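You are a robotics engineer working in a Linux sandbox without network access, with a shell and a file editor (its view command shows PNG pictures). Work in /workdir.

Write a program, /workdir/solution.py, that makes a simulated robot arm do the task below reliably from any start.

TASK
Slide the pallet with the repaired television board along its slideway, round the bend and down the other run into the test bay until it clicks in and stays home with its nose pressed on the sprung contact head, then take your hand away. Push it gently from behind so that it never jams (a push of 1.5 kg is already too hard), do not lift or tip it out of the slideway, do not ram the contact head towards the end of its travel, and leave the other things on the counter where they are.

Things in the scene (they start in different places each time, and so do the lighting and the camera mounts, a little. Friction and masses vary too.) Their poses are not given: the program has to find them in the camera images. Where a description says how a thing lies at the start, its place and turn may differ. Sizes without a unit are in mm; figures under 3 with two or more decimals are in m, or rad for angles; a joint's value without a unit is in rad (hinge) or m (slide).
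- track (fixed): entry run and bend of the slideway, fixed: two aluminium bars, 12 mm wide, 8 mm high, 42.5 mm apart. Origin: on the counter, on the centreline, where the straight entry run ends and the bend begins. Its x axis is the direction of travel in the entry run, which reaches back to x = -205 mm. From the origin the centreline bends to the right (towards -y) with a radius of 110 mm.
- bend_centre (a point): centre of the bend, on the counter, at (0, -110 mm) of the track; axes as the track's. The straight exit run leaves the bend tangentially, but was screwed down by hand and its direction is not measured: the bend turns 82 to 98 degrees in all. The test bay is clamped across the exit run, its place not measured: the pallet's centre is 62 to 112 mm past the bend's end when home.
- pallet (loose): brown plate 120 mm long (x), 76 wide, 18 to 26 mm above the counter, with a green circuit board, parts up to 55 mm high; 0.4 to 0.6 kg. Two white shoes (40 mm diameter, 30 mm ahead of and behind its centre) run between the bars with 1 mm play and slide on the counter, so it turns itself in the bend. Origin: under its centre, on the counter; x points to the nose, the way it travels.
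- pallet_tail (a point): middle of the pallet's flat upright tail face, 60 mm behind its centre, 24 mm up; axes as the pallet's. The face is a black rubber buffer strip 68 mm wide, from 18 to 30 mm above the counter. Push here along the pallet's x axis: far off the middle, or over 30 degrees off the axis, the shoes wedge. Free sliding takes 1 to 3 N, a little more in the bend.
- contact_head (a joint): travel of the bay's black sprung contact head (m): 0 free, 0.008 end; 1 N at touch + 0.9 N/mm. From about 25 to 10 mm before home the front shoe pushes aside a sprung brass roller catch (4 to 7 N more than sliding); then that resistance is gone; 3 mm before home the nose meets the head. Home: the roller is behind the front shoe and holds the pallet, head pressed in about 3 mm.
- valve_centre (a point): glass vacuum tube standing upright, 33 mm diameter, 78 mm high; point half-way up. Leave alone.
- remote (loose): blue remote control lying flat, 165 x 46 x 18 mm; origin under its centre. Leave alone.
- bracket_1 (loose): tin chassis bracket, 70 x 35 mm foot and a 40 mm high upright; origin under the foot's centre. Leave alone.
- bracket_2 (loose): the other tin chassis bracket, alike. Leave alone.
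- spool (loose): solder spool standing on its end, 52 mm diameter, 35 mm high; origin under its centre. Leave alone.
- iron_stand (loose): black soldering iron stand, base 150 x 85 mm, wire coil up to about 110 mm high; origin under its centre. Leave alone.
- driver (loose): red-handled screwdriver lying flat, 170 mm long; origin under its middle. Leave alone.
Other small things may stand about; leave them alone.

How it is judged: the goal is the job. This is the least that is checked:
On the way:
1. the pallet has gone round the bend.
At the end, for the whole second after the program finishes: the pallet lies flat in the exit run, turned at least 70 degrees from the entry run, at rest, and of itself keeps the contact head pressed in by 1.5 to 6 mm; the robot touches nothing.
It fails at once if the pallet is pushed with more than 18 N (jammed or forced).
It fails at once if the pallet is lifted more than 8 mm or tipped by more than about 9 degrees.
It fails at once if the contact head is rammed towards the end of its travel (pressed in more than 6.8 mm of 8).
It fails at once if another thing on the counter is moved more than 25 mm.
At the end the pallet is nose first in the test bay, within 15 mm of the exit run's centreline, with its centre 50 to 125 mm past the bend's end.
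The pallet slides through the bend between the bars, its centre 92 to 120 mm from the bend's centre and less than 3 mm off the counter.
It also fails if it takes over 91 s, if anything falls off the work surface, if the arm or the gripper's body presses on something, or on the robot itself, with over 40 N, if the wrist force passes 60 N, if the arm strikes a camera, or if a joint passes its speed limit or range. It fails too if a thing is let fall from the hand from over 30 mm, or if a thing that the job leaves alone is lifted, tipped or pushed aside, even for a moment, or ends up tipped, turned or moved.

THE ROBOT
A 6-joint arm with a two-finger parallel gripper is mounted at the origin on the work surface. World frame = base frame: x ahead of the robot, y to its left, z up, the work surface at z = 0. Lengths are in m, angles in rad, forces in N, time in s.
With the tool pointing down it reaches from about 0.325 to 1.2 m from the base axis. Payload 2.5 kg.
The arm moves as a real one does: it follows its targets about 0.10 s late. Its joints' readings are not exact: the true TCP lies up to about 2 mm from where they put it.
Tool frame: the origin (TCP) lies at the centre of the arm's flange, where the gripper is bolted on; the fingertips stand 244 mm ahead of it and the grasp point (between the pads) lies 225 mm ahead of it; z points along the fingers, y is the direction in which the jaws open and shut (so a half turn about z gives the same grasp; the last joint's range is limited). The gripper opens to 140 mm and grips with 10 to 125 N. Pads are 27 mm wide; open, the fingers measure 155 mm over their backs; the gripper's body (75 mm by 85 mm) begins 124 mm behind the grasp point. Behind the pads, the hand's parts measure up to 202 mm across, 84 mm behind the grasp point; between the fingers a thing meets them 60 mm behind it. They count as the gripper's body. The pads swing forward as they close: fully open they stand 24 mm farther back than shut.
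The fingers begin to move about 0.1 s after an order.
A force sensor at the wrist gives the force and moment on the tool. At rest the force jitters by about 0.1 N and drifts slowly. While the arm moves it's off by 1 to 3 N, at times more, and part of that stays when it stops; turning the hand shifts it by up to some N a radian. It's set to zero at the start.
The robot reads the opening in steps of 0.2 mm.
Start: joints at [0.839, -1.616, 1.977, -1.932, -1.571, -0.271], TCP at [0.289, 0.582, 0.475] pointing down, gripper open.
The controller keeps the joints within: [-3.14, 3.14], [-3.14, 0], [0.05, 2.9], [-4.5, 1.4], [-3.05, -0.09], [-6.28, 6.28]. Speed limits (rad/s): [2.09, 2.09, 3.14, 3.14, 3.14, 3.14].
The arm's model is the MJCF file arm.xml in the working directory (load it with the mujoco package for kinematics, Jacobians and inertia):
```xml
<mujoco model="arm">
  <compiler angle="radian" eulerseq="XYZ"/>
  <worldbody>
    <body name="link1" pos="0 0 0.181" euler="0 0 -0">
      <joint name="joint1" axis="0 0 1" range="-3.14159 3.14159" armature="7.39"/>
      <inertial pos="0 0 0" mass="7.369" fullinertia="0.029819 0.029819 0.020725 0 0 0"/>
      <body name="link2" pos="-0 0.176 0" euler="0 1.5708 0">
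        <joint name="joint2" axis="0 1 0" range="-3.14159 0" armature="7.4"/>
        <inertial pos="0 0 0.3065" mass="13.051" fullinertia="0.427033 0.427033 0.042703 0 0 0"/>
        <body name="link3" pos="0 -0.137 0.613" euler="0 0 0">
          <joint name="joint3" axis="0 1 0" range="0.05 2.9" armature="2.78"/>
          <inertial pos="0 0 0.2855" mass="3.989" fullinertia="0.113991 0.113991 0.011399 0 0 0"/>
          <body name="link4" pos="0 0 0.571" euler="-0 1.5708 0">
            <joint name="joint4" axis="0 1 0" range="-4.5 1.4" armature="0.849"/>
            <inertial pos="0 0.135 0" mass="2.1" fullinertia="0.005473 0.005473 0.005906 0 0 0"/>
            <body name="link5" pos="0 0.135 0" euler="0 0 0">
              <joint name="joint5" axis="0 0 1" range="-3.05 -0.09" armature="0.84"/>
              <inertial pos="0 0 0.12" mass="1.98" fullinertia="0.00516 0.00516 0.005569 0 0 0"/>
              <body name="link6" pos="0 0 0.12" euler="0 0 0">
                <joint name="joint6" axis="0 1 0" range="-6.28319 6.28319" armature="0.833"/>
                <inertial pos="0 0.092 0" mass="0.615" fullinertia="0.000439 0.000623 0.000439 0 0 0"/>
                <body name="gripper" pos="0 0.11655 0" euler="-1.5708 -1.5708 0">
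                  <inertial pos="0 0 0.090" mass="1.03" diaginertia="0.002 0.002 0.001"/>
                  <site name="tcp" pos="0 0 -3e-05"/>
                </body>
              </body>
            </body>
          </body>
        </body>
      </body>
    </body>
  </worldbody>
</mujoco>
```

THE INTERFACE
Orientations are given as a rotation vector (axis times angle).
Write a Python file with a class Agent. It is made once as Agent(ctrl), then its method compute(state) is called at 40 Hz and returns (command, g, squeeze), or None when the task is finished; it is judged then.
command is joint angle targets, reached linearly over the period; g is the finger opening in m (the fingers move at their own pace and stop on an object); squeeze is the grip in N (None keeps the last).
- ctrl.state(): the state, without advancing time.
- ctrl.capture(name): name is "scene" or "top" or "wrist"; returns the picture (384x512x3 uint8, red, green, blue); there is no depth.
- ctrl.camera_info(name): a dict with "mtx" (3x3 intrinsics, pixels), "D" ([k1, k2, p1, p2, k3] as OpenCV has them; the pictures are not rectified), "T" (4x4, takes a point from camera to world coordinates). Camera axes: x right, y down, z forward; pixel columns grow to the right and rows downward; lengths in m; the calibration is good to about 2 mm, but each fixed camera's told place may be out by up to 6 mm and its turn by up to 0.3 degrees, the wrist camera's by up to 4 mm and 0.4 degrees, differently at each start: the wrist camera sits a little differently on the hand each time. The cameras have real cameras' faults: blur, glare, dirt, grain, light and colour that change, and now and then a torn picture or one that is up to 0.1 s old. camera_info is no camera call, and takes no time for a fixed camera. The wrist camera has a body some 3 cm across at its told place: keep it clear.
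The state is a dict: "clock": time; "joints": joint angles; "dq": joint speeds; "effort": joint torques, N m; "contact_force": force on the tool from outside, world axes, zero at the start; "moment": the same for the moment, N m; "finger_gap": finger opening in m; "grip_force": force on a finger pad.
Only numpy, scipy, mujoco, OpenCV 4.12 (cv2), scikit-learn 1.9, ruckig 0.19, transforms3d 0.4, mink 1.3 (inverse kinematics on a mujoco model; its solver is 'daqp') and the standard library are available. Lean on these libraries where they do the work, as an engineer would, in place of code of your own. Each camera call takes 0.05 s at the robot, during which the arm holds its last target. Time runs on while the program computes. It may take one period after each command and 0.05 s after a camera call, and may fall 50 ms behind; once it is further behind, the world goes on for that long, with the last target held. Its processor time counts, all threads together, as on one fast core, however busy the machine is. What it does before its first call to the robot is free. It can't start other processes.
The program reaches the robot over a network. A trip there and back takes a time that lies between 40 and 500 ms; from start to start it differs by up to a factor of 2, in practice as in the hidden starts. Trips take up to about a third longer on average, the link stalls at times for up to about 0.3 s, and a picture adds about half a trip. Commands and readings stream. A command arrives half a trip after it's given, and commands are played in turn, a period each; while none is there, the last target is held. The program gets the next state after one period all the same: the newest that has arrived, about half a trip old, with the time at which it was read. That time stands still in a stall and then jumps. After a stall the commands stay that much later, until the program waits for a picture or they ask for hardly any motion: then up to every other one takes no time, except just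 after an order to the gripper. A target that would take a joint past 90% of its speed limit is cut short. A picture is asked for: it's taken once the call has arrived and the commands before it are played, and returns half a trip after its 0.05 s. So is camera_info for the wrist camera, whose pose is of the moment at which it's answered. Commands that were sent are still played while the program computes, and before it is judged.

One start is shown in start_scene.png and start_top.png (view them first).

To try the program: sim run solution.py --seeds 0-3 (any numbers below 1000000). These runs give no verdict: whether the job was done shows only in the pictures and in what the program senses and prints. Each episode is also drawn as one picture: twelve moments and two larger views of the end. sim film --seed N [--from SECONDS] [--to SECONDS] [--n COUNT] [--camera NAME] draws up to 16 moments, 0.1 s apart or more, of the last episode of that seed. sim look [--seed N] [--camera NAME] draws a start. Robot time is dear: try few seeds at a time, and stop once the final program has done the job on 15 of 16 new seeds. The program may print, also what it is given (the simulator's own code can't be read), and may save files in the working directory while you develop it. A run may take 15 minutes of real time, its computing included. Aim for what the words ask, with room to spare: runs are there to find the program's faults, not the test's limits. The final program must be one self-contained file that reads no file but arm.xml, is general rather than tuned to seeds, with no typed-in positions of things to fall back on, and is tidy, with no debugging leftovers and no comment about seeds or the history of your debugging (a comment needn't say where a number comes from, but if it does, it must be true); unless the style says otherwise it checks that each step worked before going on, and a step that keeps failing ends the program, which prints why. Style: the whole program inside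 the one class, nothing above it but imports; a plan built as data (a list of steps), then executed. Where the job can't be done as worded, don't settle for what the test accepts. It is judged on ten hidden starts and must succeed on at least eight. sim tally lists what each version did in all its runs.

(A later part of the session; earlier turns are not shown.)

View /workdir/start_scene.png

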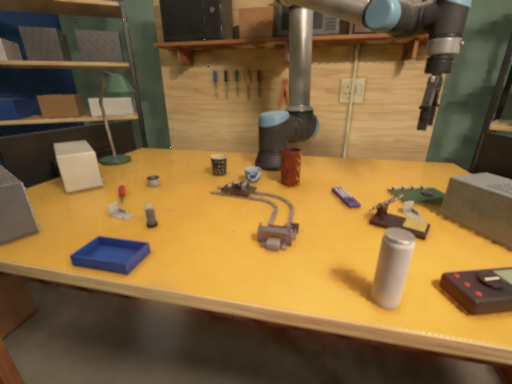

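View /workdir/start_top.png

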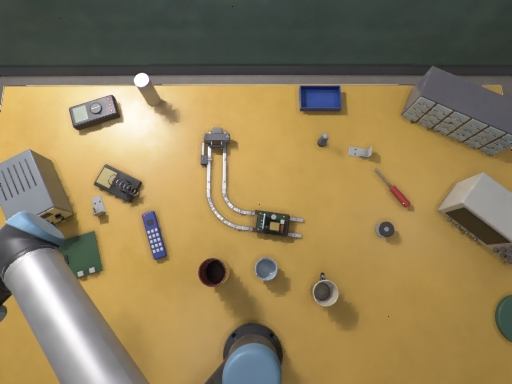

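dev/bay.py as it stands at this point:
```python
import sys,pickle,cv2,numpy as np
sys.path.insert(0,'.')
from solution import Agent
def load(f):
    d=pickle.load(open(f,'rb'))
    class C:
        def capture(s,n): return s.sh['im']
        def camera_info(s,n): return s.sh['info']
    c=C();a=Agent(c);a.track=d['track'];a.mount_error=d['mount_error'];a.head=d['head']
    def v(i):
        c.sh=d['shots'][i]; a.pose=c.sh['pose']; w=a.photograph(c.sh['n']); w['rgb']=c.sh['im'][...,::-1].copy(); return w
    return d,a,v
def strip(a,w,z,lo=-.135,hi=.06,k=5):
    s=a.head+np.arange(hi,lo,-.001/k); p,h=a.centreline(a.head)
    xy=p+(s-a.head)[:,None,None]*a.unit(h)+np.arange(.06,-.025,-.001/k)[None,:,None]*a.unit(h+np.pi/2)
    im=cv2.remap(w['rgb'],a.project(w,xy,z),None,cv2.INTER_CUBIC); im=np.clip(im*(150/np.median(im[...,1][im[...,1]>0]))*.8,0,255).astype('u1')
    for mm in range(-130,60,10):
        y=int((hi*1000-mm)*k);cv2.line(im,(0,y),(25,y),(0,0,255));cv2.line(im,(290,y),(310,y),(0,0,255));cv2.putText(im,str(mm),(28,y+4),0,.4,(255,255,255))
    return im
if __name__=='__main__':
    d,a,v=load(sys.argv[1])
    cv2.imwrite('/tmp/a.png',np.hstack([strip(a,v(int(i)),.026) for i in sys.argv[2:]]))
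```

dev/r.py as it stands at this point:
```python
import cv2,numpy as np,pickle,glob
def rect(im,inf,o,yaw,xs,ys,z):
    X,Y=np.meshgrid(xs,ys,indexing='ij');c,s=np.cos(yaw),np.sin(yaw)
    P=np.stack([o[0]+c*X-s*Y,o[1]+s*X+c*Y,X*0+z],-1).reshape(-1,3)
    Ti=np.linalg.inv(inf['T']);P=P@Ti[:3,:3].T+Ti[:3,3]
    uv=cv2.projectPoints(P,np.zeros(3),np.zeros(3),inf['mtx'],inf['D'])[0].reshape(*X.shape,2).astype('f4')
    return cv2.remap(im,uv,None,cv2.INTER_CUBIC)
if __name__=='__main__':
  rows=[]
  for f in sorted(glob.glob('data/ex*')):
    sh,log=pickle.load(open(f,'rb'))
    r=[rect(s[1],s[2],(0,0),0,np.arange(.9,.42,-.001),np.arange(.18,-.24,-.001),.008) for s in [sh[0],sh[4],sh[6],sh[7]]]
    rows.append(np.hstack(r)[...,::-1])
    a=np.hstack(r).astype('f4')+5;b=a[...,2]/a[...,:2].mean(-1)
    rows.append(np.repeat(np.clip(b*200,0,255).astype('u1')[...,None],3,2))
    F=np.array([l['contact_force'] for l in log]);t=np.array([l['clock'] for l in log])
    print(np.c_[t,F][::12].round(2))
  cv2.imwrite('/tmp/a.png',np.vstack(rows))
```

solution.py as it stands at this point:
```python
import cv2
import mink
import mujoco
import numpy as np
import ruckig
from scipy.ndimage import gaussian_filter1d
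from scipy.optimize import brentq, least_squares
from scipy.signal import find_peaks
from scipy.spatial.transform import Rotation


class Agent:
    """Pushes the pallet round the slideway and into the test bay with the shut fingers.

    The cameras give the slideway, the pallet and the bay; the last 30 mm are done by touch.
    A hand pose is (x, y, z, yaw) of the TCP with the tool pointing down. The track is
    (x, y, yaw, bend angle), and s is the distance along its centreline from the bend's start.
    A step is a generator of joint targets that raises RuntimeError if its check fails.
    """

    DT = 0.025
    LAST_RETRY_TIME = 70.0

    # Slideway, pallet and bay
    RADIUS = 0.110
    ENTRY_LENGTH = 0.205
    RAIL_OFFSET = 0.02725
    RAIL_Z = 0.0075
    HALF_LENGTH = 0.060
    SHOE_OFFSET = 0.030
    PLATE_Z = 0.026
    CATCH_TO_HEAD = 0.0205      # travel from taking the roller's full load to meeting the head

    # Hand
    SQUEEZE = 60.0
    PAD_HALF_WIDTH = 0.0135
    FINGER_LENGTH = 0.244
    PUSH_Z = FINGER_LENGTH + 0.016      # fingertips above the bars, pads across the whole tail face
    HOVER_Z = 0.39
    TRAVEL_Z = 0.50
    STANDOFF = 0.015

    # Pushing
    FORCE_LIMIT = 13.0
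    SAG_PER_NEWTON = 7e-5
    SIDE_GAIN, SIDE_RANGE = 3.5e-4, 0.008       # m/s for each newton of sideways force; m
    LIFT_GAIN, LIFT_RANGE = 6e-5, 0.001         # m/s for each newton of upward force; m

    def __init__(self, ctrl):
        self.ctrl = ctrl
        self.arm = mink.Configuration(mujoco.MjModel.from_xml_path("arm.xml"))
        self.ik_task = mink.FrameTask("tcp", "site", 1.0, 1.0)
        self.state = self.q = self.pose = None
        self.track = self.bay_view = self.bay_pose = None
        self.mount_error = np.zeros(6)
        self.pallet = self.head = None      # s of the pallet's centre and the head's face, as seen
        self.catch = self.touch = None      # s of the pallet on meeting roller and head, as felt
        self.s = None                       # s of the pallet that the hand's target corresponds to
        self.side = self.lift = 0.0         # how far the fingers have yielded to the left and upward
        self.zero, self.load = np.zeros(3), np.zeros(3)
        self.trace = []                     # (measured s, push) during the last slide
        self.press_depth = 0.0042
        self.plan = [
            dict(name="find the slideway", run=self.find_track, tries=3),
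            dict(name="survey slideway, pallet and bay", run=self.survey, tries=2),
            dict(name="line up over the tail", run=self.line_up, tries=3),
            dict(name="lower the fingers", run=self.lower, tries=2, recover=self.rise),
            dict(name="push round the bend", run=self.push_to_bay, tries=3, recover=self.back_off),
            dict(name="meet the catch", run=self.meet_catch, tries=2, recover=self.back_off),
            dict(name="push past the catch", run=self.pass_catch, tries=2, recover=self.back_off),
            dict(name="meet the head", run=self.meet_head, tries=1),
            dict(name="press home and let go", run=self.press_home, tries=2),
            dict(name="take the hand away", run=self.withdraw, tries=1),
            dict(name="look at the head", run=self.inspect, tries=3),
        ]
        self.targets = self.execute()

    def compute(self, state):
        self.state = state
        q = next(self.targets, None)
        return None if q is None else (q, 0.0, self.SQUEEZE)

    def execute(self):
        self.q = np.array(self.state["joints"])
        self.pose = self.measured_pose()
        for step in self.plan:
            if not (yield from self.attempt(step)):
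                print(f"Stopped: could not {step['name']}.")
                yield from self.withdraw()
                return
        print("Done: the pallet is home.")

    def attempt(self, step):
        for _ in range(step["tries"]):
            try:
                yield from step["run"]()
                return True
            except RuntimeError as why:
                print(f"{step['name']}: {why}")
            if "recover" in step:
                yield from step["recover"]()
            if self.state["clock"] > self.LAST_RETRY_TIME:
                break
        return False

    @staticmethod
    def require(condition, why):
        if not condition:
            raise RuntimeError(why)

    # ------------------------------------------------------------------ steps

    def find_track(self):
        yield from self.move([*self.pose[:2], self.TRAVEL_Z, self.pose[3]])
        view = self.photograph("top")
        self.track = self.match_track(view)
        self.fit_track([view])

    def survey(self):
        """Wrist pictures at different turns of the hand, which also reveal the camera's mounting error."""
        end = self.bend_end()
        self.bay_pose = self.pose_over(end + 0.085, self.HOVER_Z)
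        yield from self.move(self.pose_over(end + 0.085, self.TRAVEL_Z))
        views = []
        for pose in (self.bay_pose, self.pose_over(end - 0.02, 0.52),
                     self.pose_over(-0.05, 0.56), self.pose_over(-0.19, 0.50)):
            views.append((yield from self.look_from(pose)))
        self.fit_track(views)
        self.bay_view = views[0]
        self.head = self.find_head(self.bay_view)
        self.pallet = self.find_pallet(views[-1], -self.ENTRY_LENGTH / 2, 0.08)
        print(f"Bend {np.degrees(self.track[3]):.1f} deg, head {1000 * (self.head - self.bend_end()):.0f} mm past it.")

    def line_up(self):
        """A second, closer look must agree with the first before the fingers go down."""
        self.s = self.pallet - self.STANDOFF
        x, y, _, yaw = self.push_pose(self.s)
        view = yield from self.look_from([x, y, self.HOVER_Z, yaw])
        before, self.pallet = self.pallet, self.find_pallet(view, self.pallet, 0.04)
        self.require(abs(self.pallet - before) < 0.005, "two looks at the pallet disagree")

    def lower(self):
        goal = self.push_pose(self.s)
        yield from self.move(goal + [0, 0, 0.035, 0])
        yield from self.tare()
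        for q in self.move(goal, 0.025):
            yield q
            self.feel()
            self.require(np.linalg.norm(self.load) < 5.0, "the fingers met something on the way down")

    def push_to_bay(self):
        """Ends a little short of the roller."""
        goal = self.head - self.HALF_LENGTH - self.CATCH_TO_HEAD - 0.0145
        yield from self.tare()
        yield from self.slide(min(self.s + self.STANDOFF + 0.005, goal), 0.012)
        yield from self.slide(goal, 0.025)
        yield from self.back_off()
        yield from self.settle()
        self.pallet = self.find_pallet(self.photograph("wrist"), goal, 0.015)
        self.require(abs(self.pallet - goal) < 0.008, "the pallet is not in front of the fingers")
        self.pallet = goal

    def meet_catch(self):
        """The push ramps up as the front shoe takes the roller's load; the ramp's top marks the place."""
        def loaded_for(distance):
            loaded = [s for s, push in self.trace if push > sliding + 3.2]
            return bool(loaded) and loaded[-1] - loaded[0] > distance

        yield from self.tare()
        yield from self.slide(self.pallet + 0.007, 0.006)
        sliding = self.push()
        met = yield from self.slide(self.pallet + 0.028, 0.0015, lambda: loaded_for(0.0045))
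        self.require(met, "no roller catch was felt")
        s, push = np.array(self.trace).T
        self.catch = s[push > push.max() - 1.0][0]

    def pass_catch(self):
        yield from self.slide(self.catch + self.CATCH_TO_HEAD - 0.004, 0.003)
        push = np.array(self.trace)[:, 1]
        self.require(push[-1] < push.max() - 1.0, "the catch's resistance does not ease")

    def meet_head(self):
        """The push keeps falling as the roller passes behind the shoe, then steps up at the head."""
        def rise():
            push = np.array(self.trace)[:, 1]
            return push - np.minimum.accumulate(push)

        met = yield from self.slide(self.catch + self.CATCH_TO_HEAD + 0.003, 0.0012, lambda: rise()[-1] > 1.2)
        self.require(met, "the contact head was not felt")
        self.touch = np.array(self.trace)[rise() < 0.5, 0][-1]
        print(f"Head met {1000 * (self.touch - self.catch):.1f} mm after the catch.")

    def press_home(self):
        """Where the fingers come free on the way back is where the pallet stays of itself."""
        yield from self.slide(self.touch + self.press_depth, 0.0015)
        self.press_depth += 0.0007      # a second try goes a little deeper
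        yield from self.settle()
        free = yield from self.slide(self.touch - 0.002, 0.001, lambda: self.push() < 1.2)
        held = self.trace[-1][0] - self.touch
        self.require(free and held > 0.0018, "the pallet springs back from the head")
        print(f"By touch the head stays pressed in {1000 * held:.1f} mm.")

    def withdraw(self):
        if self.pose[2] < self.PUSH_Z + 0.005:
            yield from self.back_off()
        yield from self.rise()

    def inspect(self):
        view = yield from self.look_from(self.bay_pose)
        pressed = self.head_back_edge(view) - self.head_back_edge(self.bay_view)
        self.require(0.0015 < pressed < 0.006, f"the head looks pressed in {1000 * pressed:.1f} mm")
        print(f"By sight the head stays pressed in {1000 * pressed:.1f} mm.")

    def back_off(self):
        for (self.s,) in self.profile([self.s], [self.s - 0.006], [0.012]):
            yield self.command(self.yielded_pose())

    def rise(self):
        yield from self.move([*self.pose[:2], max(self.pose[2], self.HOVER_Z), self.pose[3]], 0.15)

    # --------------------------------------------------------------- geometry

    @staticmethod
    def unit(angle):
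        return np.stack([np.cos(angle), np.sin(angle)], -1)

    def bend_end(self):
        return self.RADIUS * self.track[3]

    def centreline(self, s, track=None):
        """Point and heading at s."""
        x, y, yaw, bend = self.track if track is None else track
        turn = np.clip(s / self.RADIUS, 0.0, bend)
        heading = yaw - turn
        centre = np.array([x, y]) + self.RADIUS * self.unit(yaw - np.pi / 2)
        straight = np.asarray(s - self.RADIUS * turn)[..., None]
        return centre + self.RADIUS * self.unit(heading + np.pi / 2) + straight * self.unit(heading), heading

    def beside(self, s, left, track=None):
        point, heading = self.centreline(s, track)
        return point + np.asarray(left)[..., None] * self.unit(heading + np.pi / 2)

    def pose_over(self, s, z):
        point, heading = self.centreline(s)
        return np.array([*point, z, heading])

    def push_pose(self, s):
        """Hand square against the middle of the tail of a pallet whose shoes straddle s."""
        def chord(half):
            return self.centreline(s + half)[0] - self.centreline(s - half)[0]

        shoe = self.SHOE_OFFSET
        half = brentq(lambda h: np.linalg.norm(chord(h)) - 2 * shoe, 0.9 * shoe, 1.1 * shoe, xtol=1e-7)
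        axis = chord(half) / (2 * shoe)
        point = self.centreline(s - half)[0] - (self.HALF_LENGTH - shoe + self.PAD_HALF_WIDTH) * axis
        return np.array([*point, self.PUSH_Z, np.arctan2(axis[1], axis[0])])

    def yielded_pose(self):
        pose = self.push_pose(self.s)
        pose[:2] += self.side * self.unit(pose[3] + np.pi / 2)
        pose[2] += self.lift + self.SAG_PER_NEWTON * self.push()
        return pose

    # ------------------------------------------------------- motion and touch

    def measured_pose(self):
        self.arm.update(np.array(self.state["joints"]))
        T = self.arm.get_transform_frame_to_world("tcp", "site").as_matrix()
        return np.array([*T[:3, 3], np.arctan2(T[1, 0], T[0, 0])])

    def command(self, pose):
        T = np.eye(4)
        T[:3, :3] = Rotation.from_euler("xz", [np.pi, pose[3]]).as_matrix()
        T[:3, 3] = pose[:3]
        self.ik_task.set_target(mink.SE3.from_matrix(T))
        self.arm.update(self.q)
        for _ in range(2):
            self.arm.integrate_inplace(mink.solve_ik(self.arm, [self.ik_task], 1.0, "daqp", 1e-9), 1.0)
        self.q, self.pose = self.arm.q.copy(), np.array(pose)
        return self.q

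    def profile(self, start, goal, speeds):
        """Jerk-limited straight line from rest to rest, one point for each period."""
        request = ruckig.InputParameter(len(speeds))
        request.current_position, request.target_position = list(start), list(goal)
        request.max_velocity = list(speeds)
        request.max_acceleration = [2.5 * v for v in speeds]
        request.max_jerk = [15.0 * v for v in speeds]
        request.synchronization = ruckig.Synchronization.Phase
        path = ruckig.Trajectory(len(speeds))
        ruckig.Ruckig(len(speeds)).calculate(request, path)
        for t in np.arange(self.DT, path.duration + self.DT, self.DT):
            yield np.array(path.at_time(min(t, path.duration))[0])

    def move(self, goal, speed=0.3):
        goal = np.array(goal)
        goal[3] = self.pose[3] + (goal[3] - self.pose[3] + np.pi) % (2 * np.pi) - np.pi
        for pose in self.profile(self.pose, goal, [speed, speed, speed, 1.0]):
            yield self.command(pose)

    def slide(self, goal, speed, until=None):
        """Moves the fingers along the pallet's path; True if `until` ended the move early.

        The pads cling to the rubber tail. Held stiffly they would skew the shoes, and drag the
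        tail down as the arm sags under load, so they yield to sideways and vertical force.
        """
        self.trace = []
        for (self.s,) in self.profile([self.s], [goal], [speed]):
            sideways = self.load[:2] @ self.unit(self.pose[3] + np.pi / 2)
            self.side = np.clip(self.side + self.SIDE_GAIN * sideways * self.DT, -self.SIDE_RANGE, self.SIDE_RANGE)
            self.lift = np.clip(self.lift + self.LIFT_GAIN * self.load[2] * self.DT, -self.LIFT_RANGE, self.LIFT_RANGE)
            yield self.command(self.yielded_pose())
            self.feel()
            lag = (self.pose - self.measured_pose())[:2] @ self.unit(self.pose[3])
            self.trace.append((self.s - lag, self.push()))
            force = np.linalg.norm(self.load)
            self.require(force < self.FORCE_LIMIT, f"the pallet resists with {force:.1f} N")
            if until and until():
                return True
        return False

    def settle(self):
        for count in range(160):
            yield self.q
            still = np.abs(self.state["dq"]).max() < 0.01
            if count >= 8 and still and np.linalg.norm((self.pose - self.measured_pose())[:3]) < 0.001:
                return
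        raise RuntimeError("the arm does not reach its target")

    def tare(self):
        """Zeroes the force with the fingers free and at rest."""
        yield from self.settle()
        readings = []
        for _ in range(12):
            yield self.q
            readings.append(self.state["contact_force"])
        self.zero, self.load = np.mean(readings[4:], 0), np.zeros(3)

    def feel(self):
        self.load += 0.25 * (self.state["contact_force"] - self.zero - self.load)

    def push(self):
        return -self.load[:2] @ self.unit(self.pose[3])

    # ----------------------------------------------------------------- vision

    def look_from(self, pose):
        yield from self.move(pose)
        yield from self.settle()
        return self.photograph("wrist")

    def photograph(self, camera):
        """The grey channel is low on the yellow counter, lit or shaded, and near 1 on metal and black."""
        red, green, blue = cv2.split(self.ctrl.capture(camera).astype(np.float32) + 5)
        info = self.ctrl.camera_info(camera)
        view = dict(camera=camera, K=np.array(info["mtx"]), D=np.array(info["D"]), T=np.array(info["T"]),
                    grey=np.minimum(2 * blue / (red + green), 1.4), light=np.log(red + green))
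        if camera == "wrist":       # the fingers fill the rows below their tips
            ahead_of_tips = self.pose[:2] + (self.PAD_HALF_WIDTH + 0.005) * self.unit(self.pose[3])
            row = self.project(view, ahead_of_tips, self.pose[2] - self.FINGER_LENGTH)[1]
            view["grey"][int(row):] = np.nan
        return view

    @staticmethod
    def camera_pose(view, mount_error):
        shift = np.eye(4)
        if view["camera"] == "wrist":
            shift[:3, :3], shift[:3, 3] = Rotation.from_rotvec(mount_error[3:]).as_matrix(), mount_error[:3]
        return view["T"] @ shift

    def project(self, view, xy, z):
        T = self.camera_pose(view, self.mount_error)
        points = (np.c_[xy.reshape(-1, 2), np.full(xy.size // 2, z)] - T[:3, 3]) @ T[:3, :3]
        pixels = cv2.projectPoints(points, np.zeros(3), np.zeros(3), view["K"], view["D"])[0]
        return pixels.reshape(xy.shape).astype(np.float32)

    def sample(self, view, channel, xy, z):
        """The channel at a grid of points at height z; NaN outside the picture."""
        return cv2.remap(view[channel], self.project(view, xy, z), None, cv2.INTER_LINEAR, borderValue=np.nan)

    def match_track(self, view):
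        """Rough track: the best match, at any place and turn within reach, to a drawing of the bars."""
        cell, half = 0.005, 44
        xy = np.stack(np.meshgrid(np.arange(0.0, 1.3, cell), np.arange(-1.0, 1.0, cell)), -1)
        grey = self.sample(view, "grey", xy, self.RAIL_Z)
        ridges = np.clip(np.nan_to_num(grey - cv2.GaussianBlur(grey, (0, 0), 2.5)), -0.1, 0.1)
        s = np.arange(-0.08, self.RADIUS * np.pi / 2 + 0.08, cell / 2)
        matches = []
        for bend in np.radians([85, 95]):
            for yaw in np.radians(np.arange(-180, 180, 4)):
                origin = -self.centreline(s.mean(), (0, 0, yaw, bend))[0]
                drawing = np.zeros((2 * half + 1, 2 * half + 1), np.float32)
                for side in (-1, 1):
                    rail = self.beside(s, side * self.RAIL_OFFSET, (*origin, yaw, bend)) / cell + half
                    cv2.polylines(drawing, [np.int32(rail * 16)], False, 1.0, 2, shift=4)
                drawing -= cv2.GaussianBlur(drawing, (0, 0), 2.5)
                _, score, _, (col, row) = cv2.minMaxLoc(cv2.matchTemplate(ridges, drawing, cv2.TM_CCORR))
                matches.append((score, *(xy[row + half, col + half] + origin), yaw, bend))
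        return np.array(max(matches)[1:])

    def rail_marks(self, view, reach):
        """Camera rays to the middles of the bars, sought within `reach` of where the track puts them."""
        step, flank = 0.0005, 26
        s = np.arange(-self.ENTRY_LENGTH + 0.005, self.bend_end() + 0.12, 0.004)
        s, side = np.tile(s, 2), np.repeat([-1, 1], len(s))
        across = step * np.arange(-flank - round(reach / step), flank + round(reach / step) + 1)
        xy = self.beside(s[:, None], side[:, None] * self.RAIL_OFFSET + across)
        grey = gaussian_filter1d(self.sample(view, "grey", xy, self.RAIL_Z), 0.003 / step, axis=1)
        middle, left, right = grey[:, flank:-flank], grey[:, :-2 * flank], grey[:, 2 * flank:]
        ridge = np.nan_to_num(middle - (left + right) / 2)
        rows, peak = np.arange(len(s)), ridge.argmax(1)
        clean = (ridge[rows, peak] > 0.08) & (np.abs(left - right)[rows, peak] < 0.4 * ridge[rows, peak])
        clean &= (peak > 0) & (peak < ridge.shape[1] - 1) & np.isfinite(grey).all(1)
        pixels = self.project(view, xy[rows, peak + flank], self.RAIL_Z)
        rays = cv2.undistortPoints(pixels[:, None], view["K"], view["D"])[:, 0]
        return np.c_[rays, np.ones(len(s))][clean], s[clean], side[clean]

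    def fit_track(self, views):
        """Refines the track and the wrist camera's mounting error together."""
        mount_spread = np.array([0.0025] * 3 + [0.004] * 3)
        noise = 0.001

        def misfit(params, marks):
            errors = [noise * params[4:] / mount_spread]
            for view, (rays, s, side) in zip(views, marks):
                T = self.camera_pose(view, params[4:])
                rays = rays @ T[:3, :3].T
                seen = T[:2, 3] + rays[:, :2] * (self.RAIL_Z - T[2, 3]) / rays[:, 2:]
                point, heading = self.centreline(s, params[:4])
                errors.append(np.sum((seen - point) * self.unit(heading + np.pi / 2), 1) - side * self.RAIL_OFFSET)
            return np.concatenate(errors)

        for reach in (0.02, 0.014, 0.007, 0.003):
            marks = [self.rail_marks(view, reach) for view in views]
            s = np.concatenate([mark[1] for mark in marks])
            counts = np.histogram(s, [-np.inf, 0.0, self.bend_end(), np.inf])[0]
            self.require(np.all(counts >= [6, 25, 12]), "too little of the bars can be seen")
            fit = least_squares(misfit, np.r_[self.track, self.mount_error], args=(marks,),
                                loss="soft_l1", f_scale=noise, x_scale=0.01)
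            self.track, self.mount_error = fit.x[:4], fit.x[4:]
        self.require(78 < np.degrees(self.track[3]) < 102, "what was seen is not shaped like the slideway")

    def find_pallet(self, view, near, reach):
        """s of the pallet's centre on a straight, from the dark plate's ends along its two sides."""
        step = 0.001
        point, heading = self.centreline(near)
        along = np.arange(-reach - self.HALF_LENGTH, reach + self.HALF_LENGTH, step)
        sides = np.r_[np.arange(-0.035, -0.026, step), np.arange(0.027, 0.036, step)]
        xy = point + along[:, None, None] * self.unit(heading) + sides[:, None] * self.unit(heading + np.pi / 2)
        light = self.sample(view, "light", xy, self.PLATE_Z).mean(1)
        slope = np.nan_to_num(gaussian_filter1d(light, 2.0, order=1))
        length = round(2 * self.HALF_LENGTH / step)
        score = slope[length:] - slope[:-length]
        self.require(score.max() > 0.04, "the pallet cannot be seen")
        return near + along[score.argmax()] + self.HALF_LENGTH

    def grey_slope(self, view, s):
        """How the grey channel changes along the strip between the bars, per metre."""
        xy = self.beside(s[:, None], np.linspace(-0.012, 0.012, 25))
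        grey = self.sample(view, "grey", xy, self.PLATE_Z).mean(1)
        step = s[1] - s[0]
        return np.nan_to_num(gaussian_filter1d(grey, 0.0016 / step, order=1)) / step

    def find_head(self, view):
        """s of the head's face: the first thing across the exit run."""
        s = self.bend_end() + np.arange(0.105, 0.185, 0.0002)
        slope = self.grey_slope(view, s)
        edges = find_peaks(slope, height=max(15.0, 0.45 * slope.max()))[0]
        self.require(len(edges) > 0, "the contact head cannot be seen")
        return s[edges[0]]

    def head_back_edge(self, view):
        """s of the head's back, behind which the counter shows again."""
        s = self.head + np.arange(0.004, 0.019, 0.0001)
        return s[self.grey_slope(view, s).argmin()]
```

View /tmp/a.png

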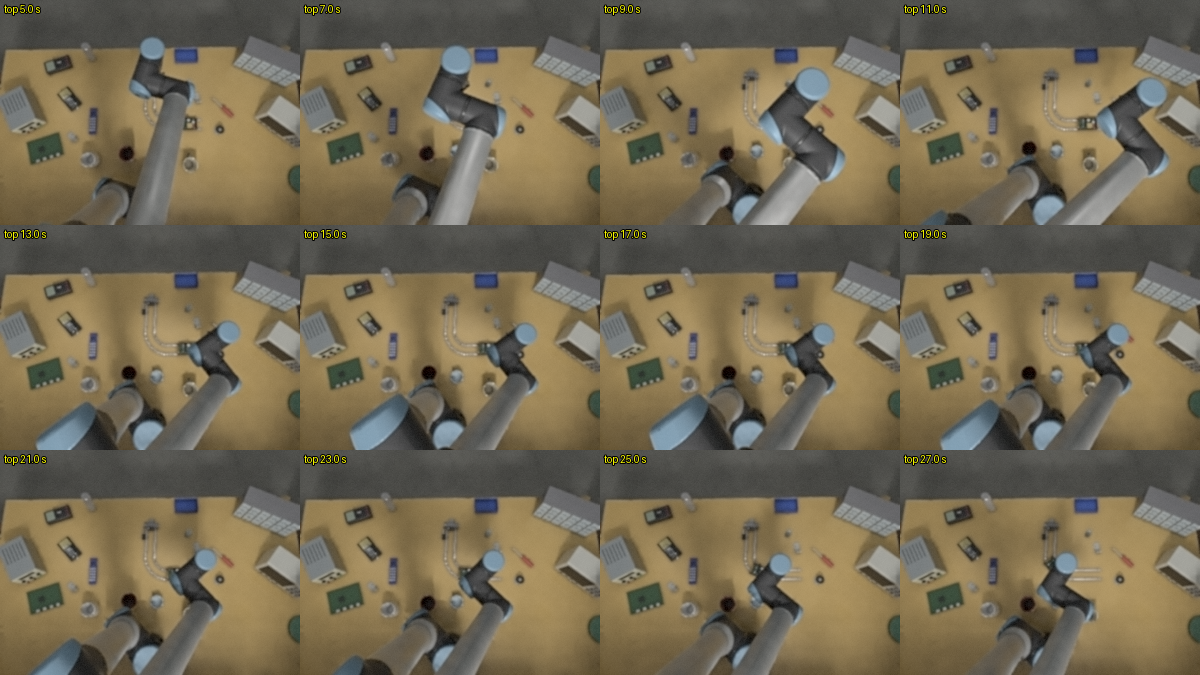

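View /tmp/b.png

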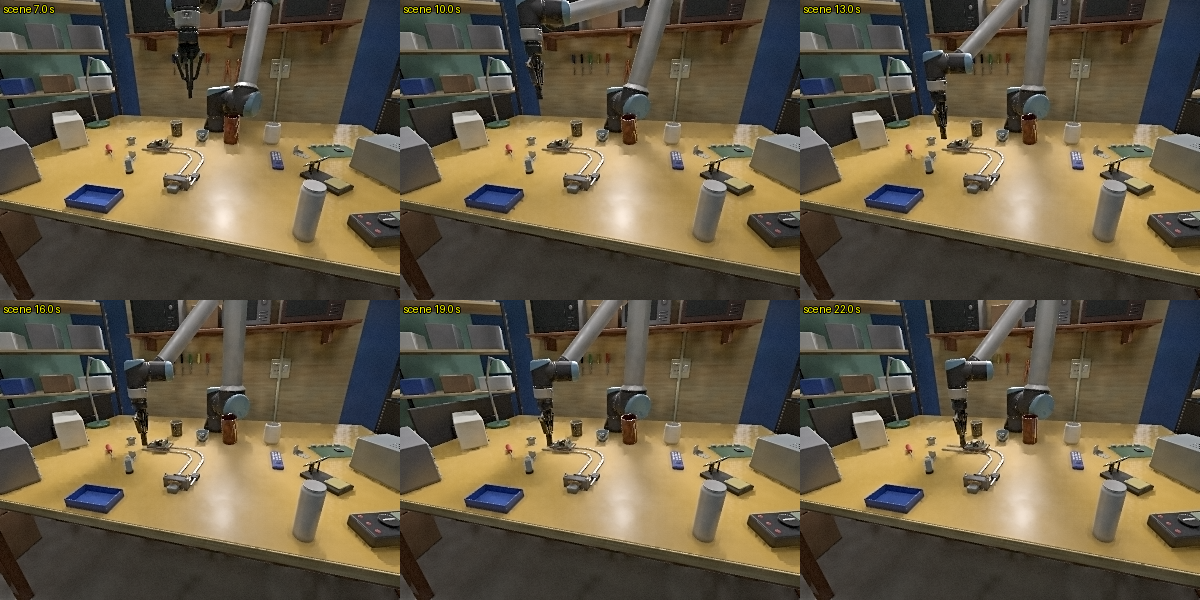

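```bash
cd /workdir; cat > dev/vase.py <<'E'
import sys,glob; sys.path.insert(0,'dev')
from bay import *
from r import rect
ims=[]
for f in sorted(glob.glob('old/run*')+glob.glob('data/run*')):
    d=pickle.load(open(f,'rb')); sh=d['shots'][0]; print(f,d['track'].round(3),'q1 min',min(l[0]['joints'][0] for l in d['log']).__round__(2))
    im=rect(sh['im'],sh['info'],(0,0),0,np.arange(.45,-.0,-.001),np.arange(.35,-.1,-.001),.14)[...,::-1].copy()
    for r in (200,250,300): cv2.circle(im,(350,450),r,(0,255,0),1)
    ims.append(im)
cv2.imwrite('/tmp/a.png',np.vstack([np.hstack(ims[:4]),np.hstack(ims[4:8])]))
ims=[]
for f in sorted(glob.glob('data/ex*')):
    sh,log=pickle.load(open(f,'rb')); n,im,inf=sh[2][:3]
    for x in (.29,):
        Y,Z=np.meshgrid(np.arange(-.1,.35,.001),np.arange(.35,-.05,-.001));P=np.stack([Y*0+x,Y,Z],-1).reshape(-1,3);Ti=np.linalg.inv(inf['T']);P=P@Ti[:3,:3].T+Ti[:3,3]
        o=cv2.remap(im,cv2.projectPoints(P,np.zeros(3),np.zeros(3),inf['mtx'],inf['D'])[0].reshape(*Y.shape,2).astype('f4'),None,cv2.INTER_CUBIC)[...,::-1].copy()
        for z in (0,100,150,200): cv2.line(o,(0,350-z),(450,350-z),(0,255,0))
        ims.append(o)
cv2.imwrite('/tmp/b.png',np.hstack(ims))
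E
python dev/vase.py
```

View /tmp/a.png

View /tmp/b.png

```text
data/run_0466_0049.pkl [0.466 0.05  1.682 1.605] q1 min -0.67
data/run_0470_0020.pkl [ 0.47  -0.021  1.523  1.623] q1 min -0.83
data/run_0480_0027.pkl [ 0.48  -0.027  1.461  1.486] q1 min -0.83
data/run_0501_0122.pkl [ 0.502 -0.122  1.61   1.5  ] q1 min -0.88
old/run_0464_0043.pkl [ 0.465 -0.044  1.602  1.662] q1 min -0.82
old/run_0470_0018.pkl [ 0.47  -0.019  1.505  1.603] q1 min -0.84
old/run_0480_0130.pkl [0.481 0.13  1.482 1.698] q1 min -0.54
old/run_0484_0047.pkl [0.484 0.047 1.4   1.661] q1 min -0.71
```

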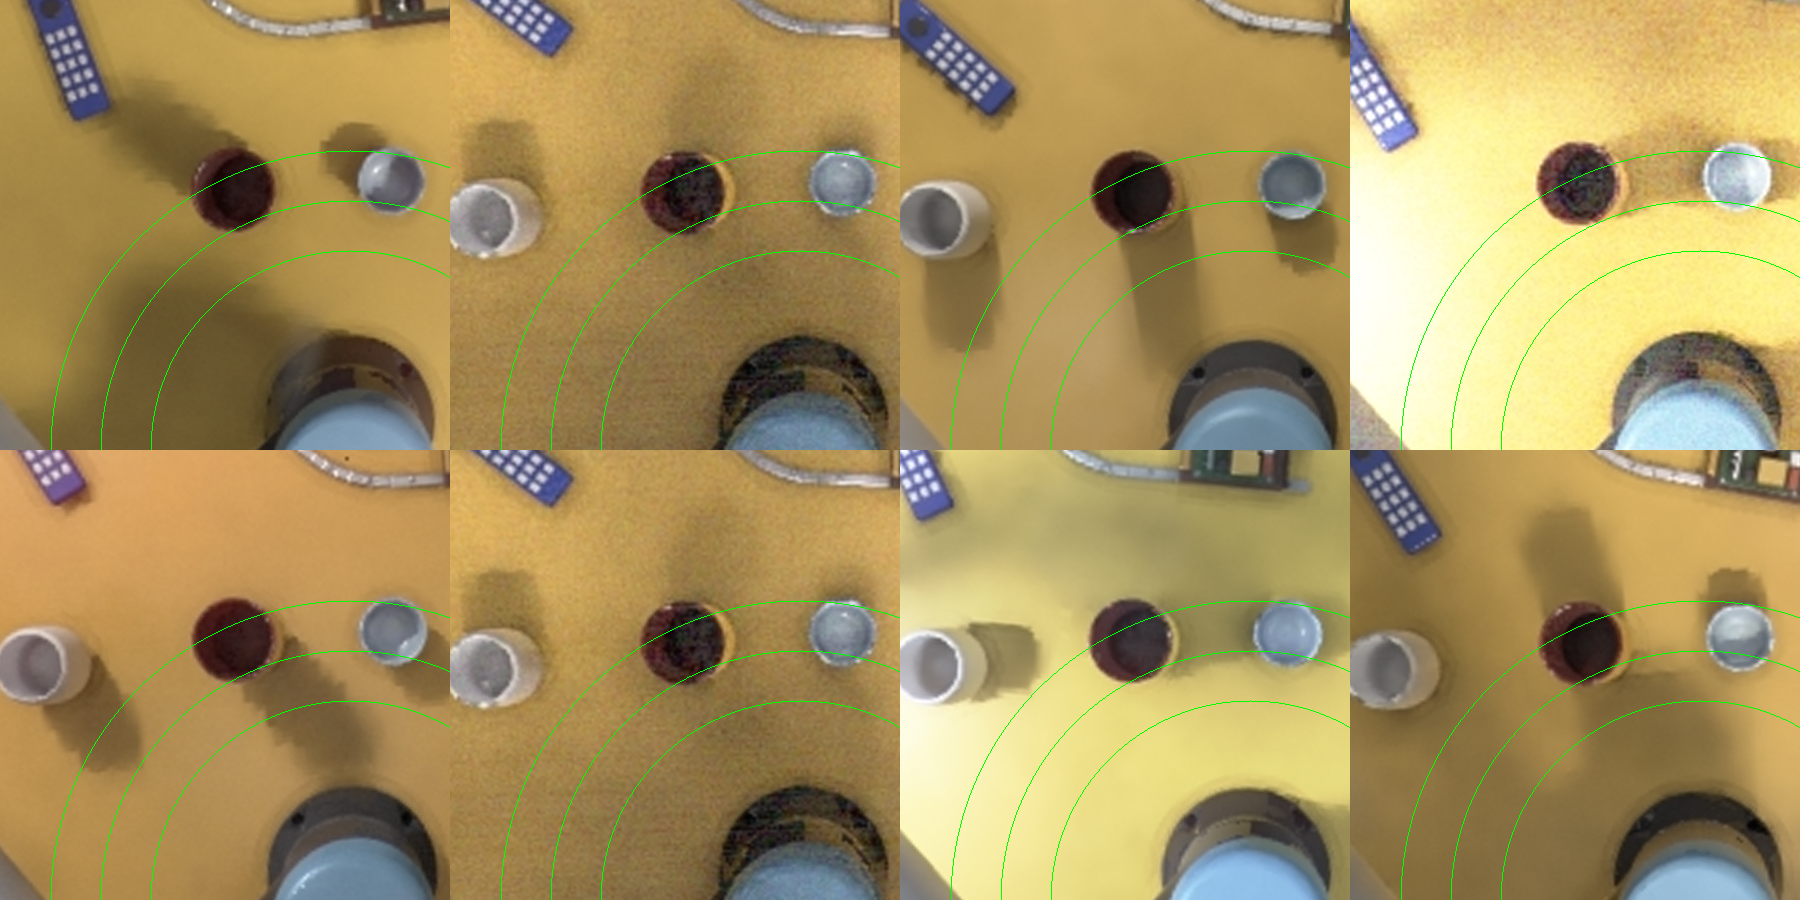

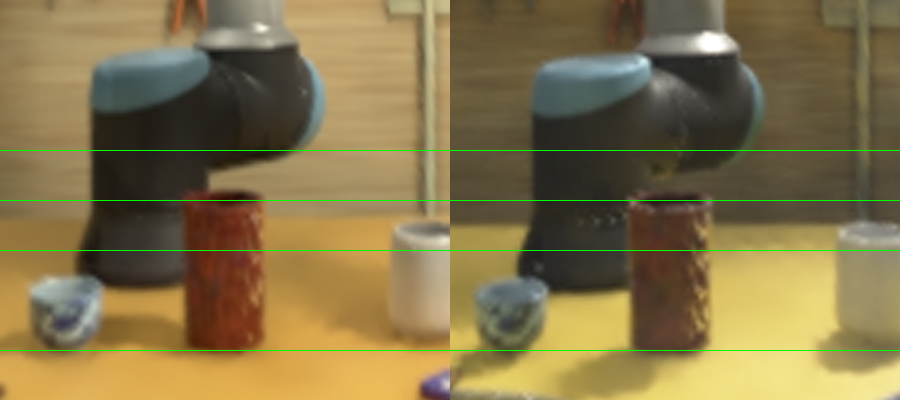

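```bash
cd /workdir; cp solution.py dev/v6.py; python - <<'E'
s=open('solution.py').read()
def rep(a,b):
    global s
    assert s.count(a)==1,a
    s=s.replace(a,b)
def between(a,b,new):
    global s
    i=s.index(a);j=s.index(b,i);s=s[:i]+new+s[j:]
between("    A hand pose is","    A step is",'''    A hand pose is (x, y, z, yaw, lean): the point on the pads' front edge that pushes, the
    direction of the push, and the share of FULL_LEAN by which the hand is off the vertical.
    The track is (x, y, yaw, bend angle); s is the distance along its centreline from the bend's start.
''')
rep("LAST_RETRY_TIME = 70.0","LAST_RETRY_TIME = 76.0")
between("    # Hand\n","    # Pushing",'''    # Arm and hand
    SHOULDER_OFFSET = 0.206     # base axis to the middle of the shoulder housing's outer end
    SHOULDER_REACH = 0.085      # room that end needs, clearance included
    SHOULDER_Z = 0.14
    WRIST_OFFSET = 0.174        # base axis to the upright plane in which the wrist centre moves
    WRIST = np.array([0.0, 0.0, -0.1165])       # wrist centre, in the tool frame
    PAD = np.array([0.0135, 0.0, 0.230])        # the point that pushes, in the tool frame
    TIP = np.array([0.0185, 0.0, 0.244])        # just in front of the fingertips, in the tool frame
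    FULL_LEAN = np.radians([30.0, 20.0])        # to the right, forward
    SQUEEZE = 60.0
    PUSH_Z = 0.030              # top of the tail face; the fingertips then clear the bars
    HOVER_Z = 0.16
    TRAVEL_Z = 0.27
    STANDOFF = 0.015

''')
rep("        self.mount_error = np.zeros(6)\n","        self.mount_error = np.zeros(6)\n        self.turn_limit = None              # lowest base angle that keeps the shoulder off other things\n        self.lean = 0.0\n")
rep('''            dict(name="survey slideway''','''            dict(name="find room for the shoulder", run=self.find_room, tries=3),
            dict(name="survey slideway''')
rep('''            dict(name="push round the bend"''','''            dict(name="push until the hand can stand upright", run=self.push_leaning, tries=3, recover=self.back_off),
            dict(name="push round the bend"''')
rep("        self.pose = self.measured_pose()\n","        point, R = self.measured_hand()\n        self.pose = np.array([*point, np.arctan2(R[1, 0], R[0, 0]), 0.0])\n")
between("    def find_track","    def meet_catch",'''    def find_track(self):
        yield from self.move([*self.pose[:2], self.TRAVEL_Z, *self.pose[3:]])
        view = self.photograph("top")
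        self.track = self.match_track(view)
        self.fit_track([view])

    def find_room(self):
        """The shoulder housing hangs low and swings forward as the base turns to the right."""
        yield from self.settle()
        things = self.find_things(self.photograph("top"))
        turns = np.arange(0.0, -np.pi / 2, -0.01)
        shoulder = self.SHOULDER_OFFSET * self.unit(turns + np.pi / 2)
        blocked = np.any(np.linalg.norm(shoulder[:, None] - things, axis=2) < self.SHOULDER_REACH, 1)
        self.turn_limit = turns[blocked][0] if blocked.any() else turns[-1]
        self.require(self.base_turn(self.push_pose(self.bend_end(), 0.0)) > self.turn_limit,
                     "something stands in the shoulder's way")

    def survey(self):
        """Wrist pictures at different turns of the hand, which also reveal the camera's mounting error."""
        end = self.bend_end()
        self.bay_pose = self.view_pose(end + 0.1, self.HOVER_Z)
        yield from self.move(self.view_pose(end + 0.1, self.TRAVEL_Z))
        views = []
        for pose in (self.bay_pose, self.view_pose(end - 0.01, 0.29),
                     self.view_pose(-0.035, 0.33), self.view_pose(-0.18, 0.27)):
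            views.append((yield from self.look_from(pose)))
        self.fit_track(views)
        self.bay_view = views[0]
        self.head = self.find_head(self.bay_view)
        self.pallet = self.find_pallet(views[-1], -self.ENTRY_LENGTH / 2, 0.08)
        print(f"Bend {np.degrees(self.track[3]):.1f} deg, head {1000 * (self.head - self.bend_end()):.0f} mm past it.")

    def line_up(self):
        """A second, closer look must agree with the first before the fingers go down."""
        self.s = self.pallet - self.STANDOFF
        self.lean = self.least_lean(lambda lean: self.push_pose(self.s, lean))
        view = yield from self.look_from(self.drawn_back(self.push_pose(self.s, self.lean), 0.13))
        before, self.pallet = self.pallet, self.find_pallet(view, self.pallet, 0.04)
        self.require(abs(self.pallet - before) < 0.005, "two looks at the pallet disagree")
        print(f"Base turn limited to {self.turn_limit:.2f} rad; the hand takes {self.lean:.0%} of its full lean.")

    def lower(self):
        goal = self.push_pose(self.s, self.lean)
        yield from self.move(self.drawn_back(goal, 0.035))
        yield from self.tare()
        for q in self.move(goal, 0.025):
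            yield q
            self.feel()
            self.require(np.linalg.norm(self.load) < 5.0, "the fingers met something on the way down")

    def push_leaning(self):
        """The lean changes only with the fingers off the pallet, since it shifts the force reading."""
        if self.lean == 0.0:
            return
        stops = np.arange(self.pallet + 0.015, self.bend_end(), 0.005)
        clear = [s for s in stops if self.base_turn(self.push_pose(s, 0.0)) > self.turn_limit]
        yield from self.push_to(clear[0] if clear else stops[-1])
        self.lean = 0.0
        yield from self.move(self.yielded_pose())

    def push_to_bay(self):
        """Ends a little short of the roller."""
        yield from self.push_to(self.head - self.HALF_LENGTH - self.CATCH_TO_HEAD - 0.0145)

    def push_to(self, goal):
        yield from self.tare()
        yield from self.slide(min(max(self.s, self.pallet) + 0.005, goal), 0.012)
        yield from self.slide(goal, 0.025)
        yield from self.back_off()
        yield from self.settle()
        seen = self.find_pallet(self.photograph("wrist"), goal, 0.015)
        self.require(abs(seen - goal) < 0.008, "the pallet is not in front of the fingers")
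        self.pallet = goal

''')
rep("max(self.pose[2], self.HOVER_Z), self.pose[3]], 0.15)","max(self.pose[2], self.HOVER_Z), *self.pose[3:]], 0.15)")
between("    def pose_over","    def profile",'''    def pallet_pose(self, s):
        """Centre and heading of a pallet whose shoes straddle s."""
        def shoes(half):
            return self.centreline(np.array([s - half, s + half]))[0]

        half = brentq(lambda h: np.linalg.norm(np.diff(shoes(h), axis=0)) - 2 * self.SHOE_OFFSET,
                      0.9 * self.SHOE_OFFSET, 1.1 * self.SHOE_OFFSET, xtol=1e-7)
        rear, front = shoes(half)
        return (rear + front) / 2, np.arctan2(front[1] - rear[1], front[0] - rear[0])

    def push_pose(self, s, lean):
        """Hand square against the middle of the tail."""
        centre, heading = self.pallet_pose(s)
        return np.array([*(centre - self.HALF_LENGTH * self.unit(heading)), self.PUSH_Z, heading, lean])

    def yielded_pose(self):
        pose = self.push_pose(self.s, self.lean)
        pose[:2] += self.side * self.unit(pose[3] + np.pi / 2)
        pose[2] += self.lift + self.SAG_PER_NEWTON * self.push()
        return pose

    def view_pose(self, s, distance):
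        """Fingers pointing at the centreline at s from this far away."""
        def leaning(lean):
            return self.drawn_back([*point, 0.0, heading, lean], distance)

        point, heading = self.centreline(s)
        return leaning(self.least_lean(leaning))

    def orientation(self, pose):
        roll, pitch = pose[4] * self.FULL_LEAN
        return Rotation.from_euler("xyz", [np.pi + roll, pitch, pose[3]]).as_matrix()

    def hand_point(self, pose, point):
        """World position of a point of the tool frame."""
        return pose[:3] + self.orientation(pose) @ (point - self.PAD)

    def drawn_back(self, pose, distance):
        return np.array([*self.hand_point(pose, self.PAD - [0, 0, distance]), *pose[3:]])

    def base_turn(self, pose):
        x, y, _ = self.hand_point(pose, self.WRIST)
        return np.arctan2(y, x) - np.arcsin(self.WRIST_OFFSET / np.hypot(x, y))

    def least_lean(self, pose_with):
        """Leaning carries the wrist outward and along the track, so the base need not turn so far."""
        for lean in np.linspace(0.0, 1.0, 21):
            if self.base_turn(pose_with(lean)) > self.turn_limit:
                return lean
        self.require(self.base_turn(pose_with(1.0)) > self.turn_limit - 0.08, "no room for the shoulder")
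        return 1.0

    # ------------------------------------------------------- motion and touch

    def measured_hand(self):
        """The pushing point and the tool's orientation, from the joint readings."""
        self.arm.update(np.array(self.state["joints"]))
        T = self.arm.get_transform_frame_to_world("tcp", "site").as_matrix()
        return T[:3, 3] + T[:3, :3] @ self.PAD, T[:3, :3]

    def lag(self):
        return self.pose[:3] - self.measured_hand()[0]

    def command(self, pose):
        T = np.eye(4)
        T[:3, :3], T[:3, 3] = self.orientation(pose), self.hand_point(pose, np.zeros(3))
        self.ik_task.set_target(mink.SE3.from_matrix(T))
        self.arm.update(self.q)
        for _ in range(2):
            self.arm.integrate_inplace(mink.solve_ik(self.arm, [self.ik_task], 1.0, "daqp", 1e-9), 1.0)
        self.q, self.pose = self.arm.q.copy(), np.array(pose)
        return self.q

''')
rep("[speed, speed, speed, 1.0]","[speed, speed, speed, 1.0, 0.7]")
rep('''            lag = (self.pose - self.measured_pose())[:2] @ self.unit(self.pose[3])
            self.trace.append((self.s - lag, self.push()))''','''            self.trace.append((self.s - self.lag()[:2] @ self.unit(self.pose[3]), self.push()))''')
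rep("np.linalg.norm((self.pose - self.measured_pose())[:3]) < 0.001","np.linalg.norm(self.lag()) < 0.0015")
rep("light=np.log(red + green))","light=np.log(red + green),\n                    redness=np.log(red / green))")
between("            ahead_of_tips =",'            view["grey"]','''            tip = self.hand_point(self.pose, self.TIP)
            row = self.project(view, tip[:2], tip[2])[1]
''')
rep('''    def rail_marks''','''    def find_things(self, view):
        """Points near the base whose colour is not that of the counter around them."""
        cell = 0.005
        xy = np.stack(np.meshgrid(np.arange(0.0, 0.45, cell), np.arange(-0.1, 0.45, cell)), -1)
        odd = np.zeros(xy.shape[:2], bool)
        for channel in ("grey", "redness"):
            colour = np.nan_to_num(self.sample(view, channel, xy, self.SHOULDER_Z))
            odd |= np.abs(median_filter(colour, 3) - median_filter(colour, 35)) > 0.22
        odd &= np.linalg.norm(xy, axis=2) > self.SHOULDER_OFFSET      # nearer in is the robot itself
        return xy[binary_opening(odd, np.ones((4, 4)))]

    def rail_marks''')
rep("import gaussian_filter1d","import binary_opening, gaussian_filter1d, median_filter")
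rep('''"""s of the pallet's centre on a straight, from''','''"""s of the pallet's centre, from''')
rep("        point, heading = self.centreline(near)\n","        point, heading = self.pallet_pose(near)\n")
open('solution.py','w').write(s)
E
cat > dev/room.py <<'E'
import sys,glob,time,pickle,cv2,numpy as np; sys.path[:0]=['dev','.']
from solution import Agent
from r import rect
class C:
    def capture(s,n): return s.im
    def camera_info(s,n): return s.inf
shots=[(lambda x:(x['im'],x['info']))(pickle.load(open(f,'rb'))['shots'][0]) for f in sorted(glob.glob('old/run*')+glob.glob('data/run*'))]+[pickle.load(open(f,'rb'))[0][0][1:3] for f in glob.glob('data/ex*')]
c=C();a=Agent(c);ims=[];a.settle=lambda:iter(());a.track=np.array([.43,-.13,np.radians(80),np.pi/2])
for c.im,c.inf in shots:
    t=time.process_time();list(a.find_room());print(round(a.turn_limit,2),round(time.process_time()-t,2),end=' | ')
    im=rect(c.im,c.inf,(0,0),0,np.arange(.45,0,-.0015),np.arange(.45,-.1,-.0015),.14)[...,::-1].copy()
    for x,y in a.find_things(a.photograph('top')): cv2.circle(im,(int((.45-y)/.0015),int((.45-x)/.0015)),1,(0,255,0),-1)
    cv2.circle(im,(300,300),194,(255,0,0)); ims.append(im)
ims+=[ims[0]*0]*(-len(ims)%5)
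cv2.imwrite('/tmp/a.png',np.vstack([np.hstack(ims[i:i+5]) for i in range(0,len(ims),5)]))
print()
for tr in ([.43,-.13,80],[.43,-.15,80],[.43,-.13,100],[.5,-.13,90],[.46,-.04,90],[.43,.14,100]):
    a.track=np.r_[tr[:2],np.radians(tr[2]),np.pi/2]; L=a.least_lean(lambda l:a.push_pose(-.16,l))
    print(tr,L,[round(a.base_turn(a.push_pose(-.16,l)),2) for l in (0,L)],a.view_pose(-.18,.27).round(2),a.view_pose(-.035,.33)[4])
E
python dev/room.py
```

View /tmp/a.png

```text
-0.76 0.32 | -0.78 0.33 | -0.76 0.29 | -0.82 0.3 | -0.77 0.3 | -0.78 0.35 | -0.76 0.29 | -0.74 0.29 | -0.72 0.27 | -0.86 0.32 | 
[0.43, -0.13, 80] 0.6000000000000001 [np.float64(-1.08), np.float64(-0.85)] [ 0.44 -0.29  0.27  1.4   0.25] 0.0
[0.43, -0.15, 80] 0.65 [np.float64(-1.1), np.float64(-0.85)] [ 0.45 -0.31  0.27  1.4   0.3 ] 0.0
[0.43, -0.13, 100] 0.25 [np.float64(-0.95), np.float64(-0.86)] [ 0.47 -0.3   0.27  1.75  0.1 ] 0.0
[0.5, -0.13, 90] 0.15000000000000002 [np.float64(-0.91), np.float64(-0.86)] [ 0.51 -0.31  0.27  1.57  0.05] 0.0
[0.46, -0.04, 90] 0.05 [np.float64(-0.87), np.float64(-0.85)] [ 0.46 -0.22  0.27  1.57  0.  ] 0.0
[0.43, 0.14, 100] 0.0 [np.float64(-0.56), np.float64(-0.56)] [ 0.46 -0.04  0.27  1.75  0.  ] 0.0
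```

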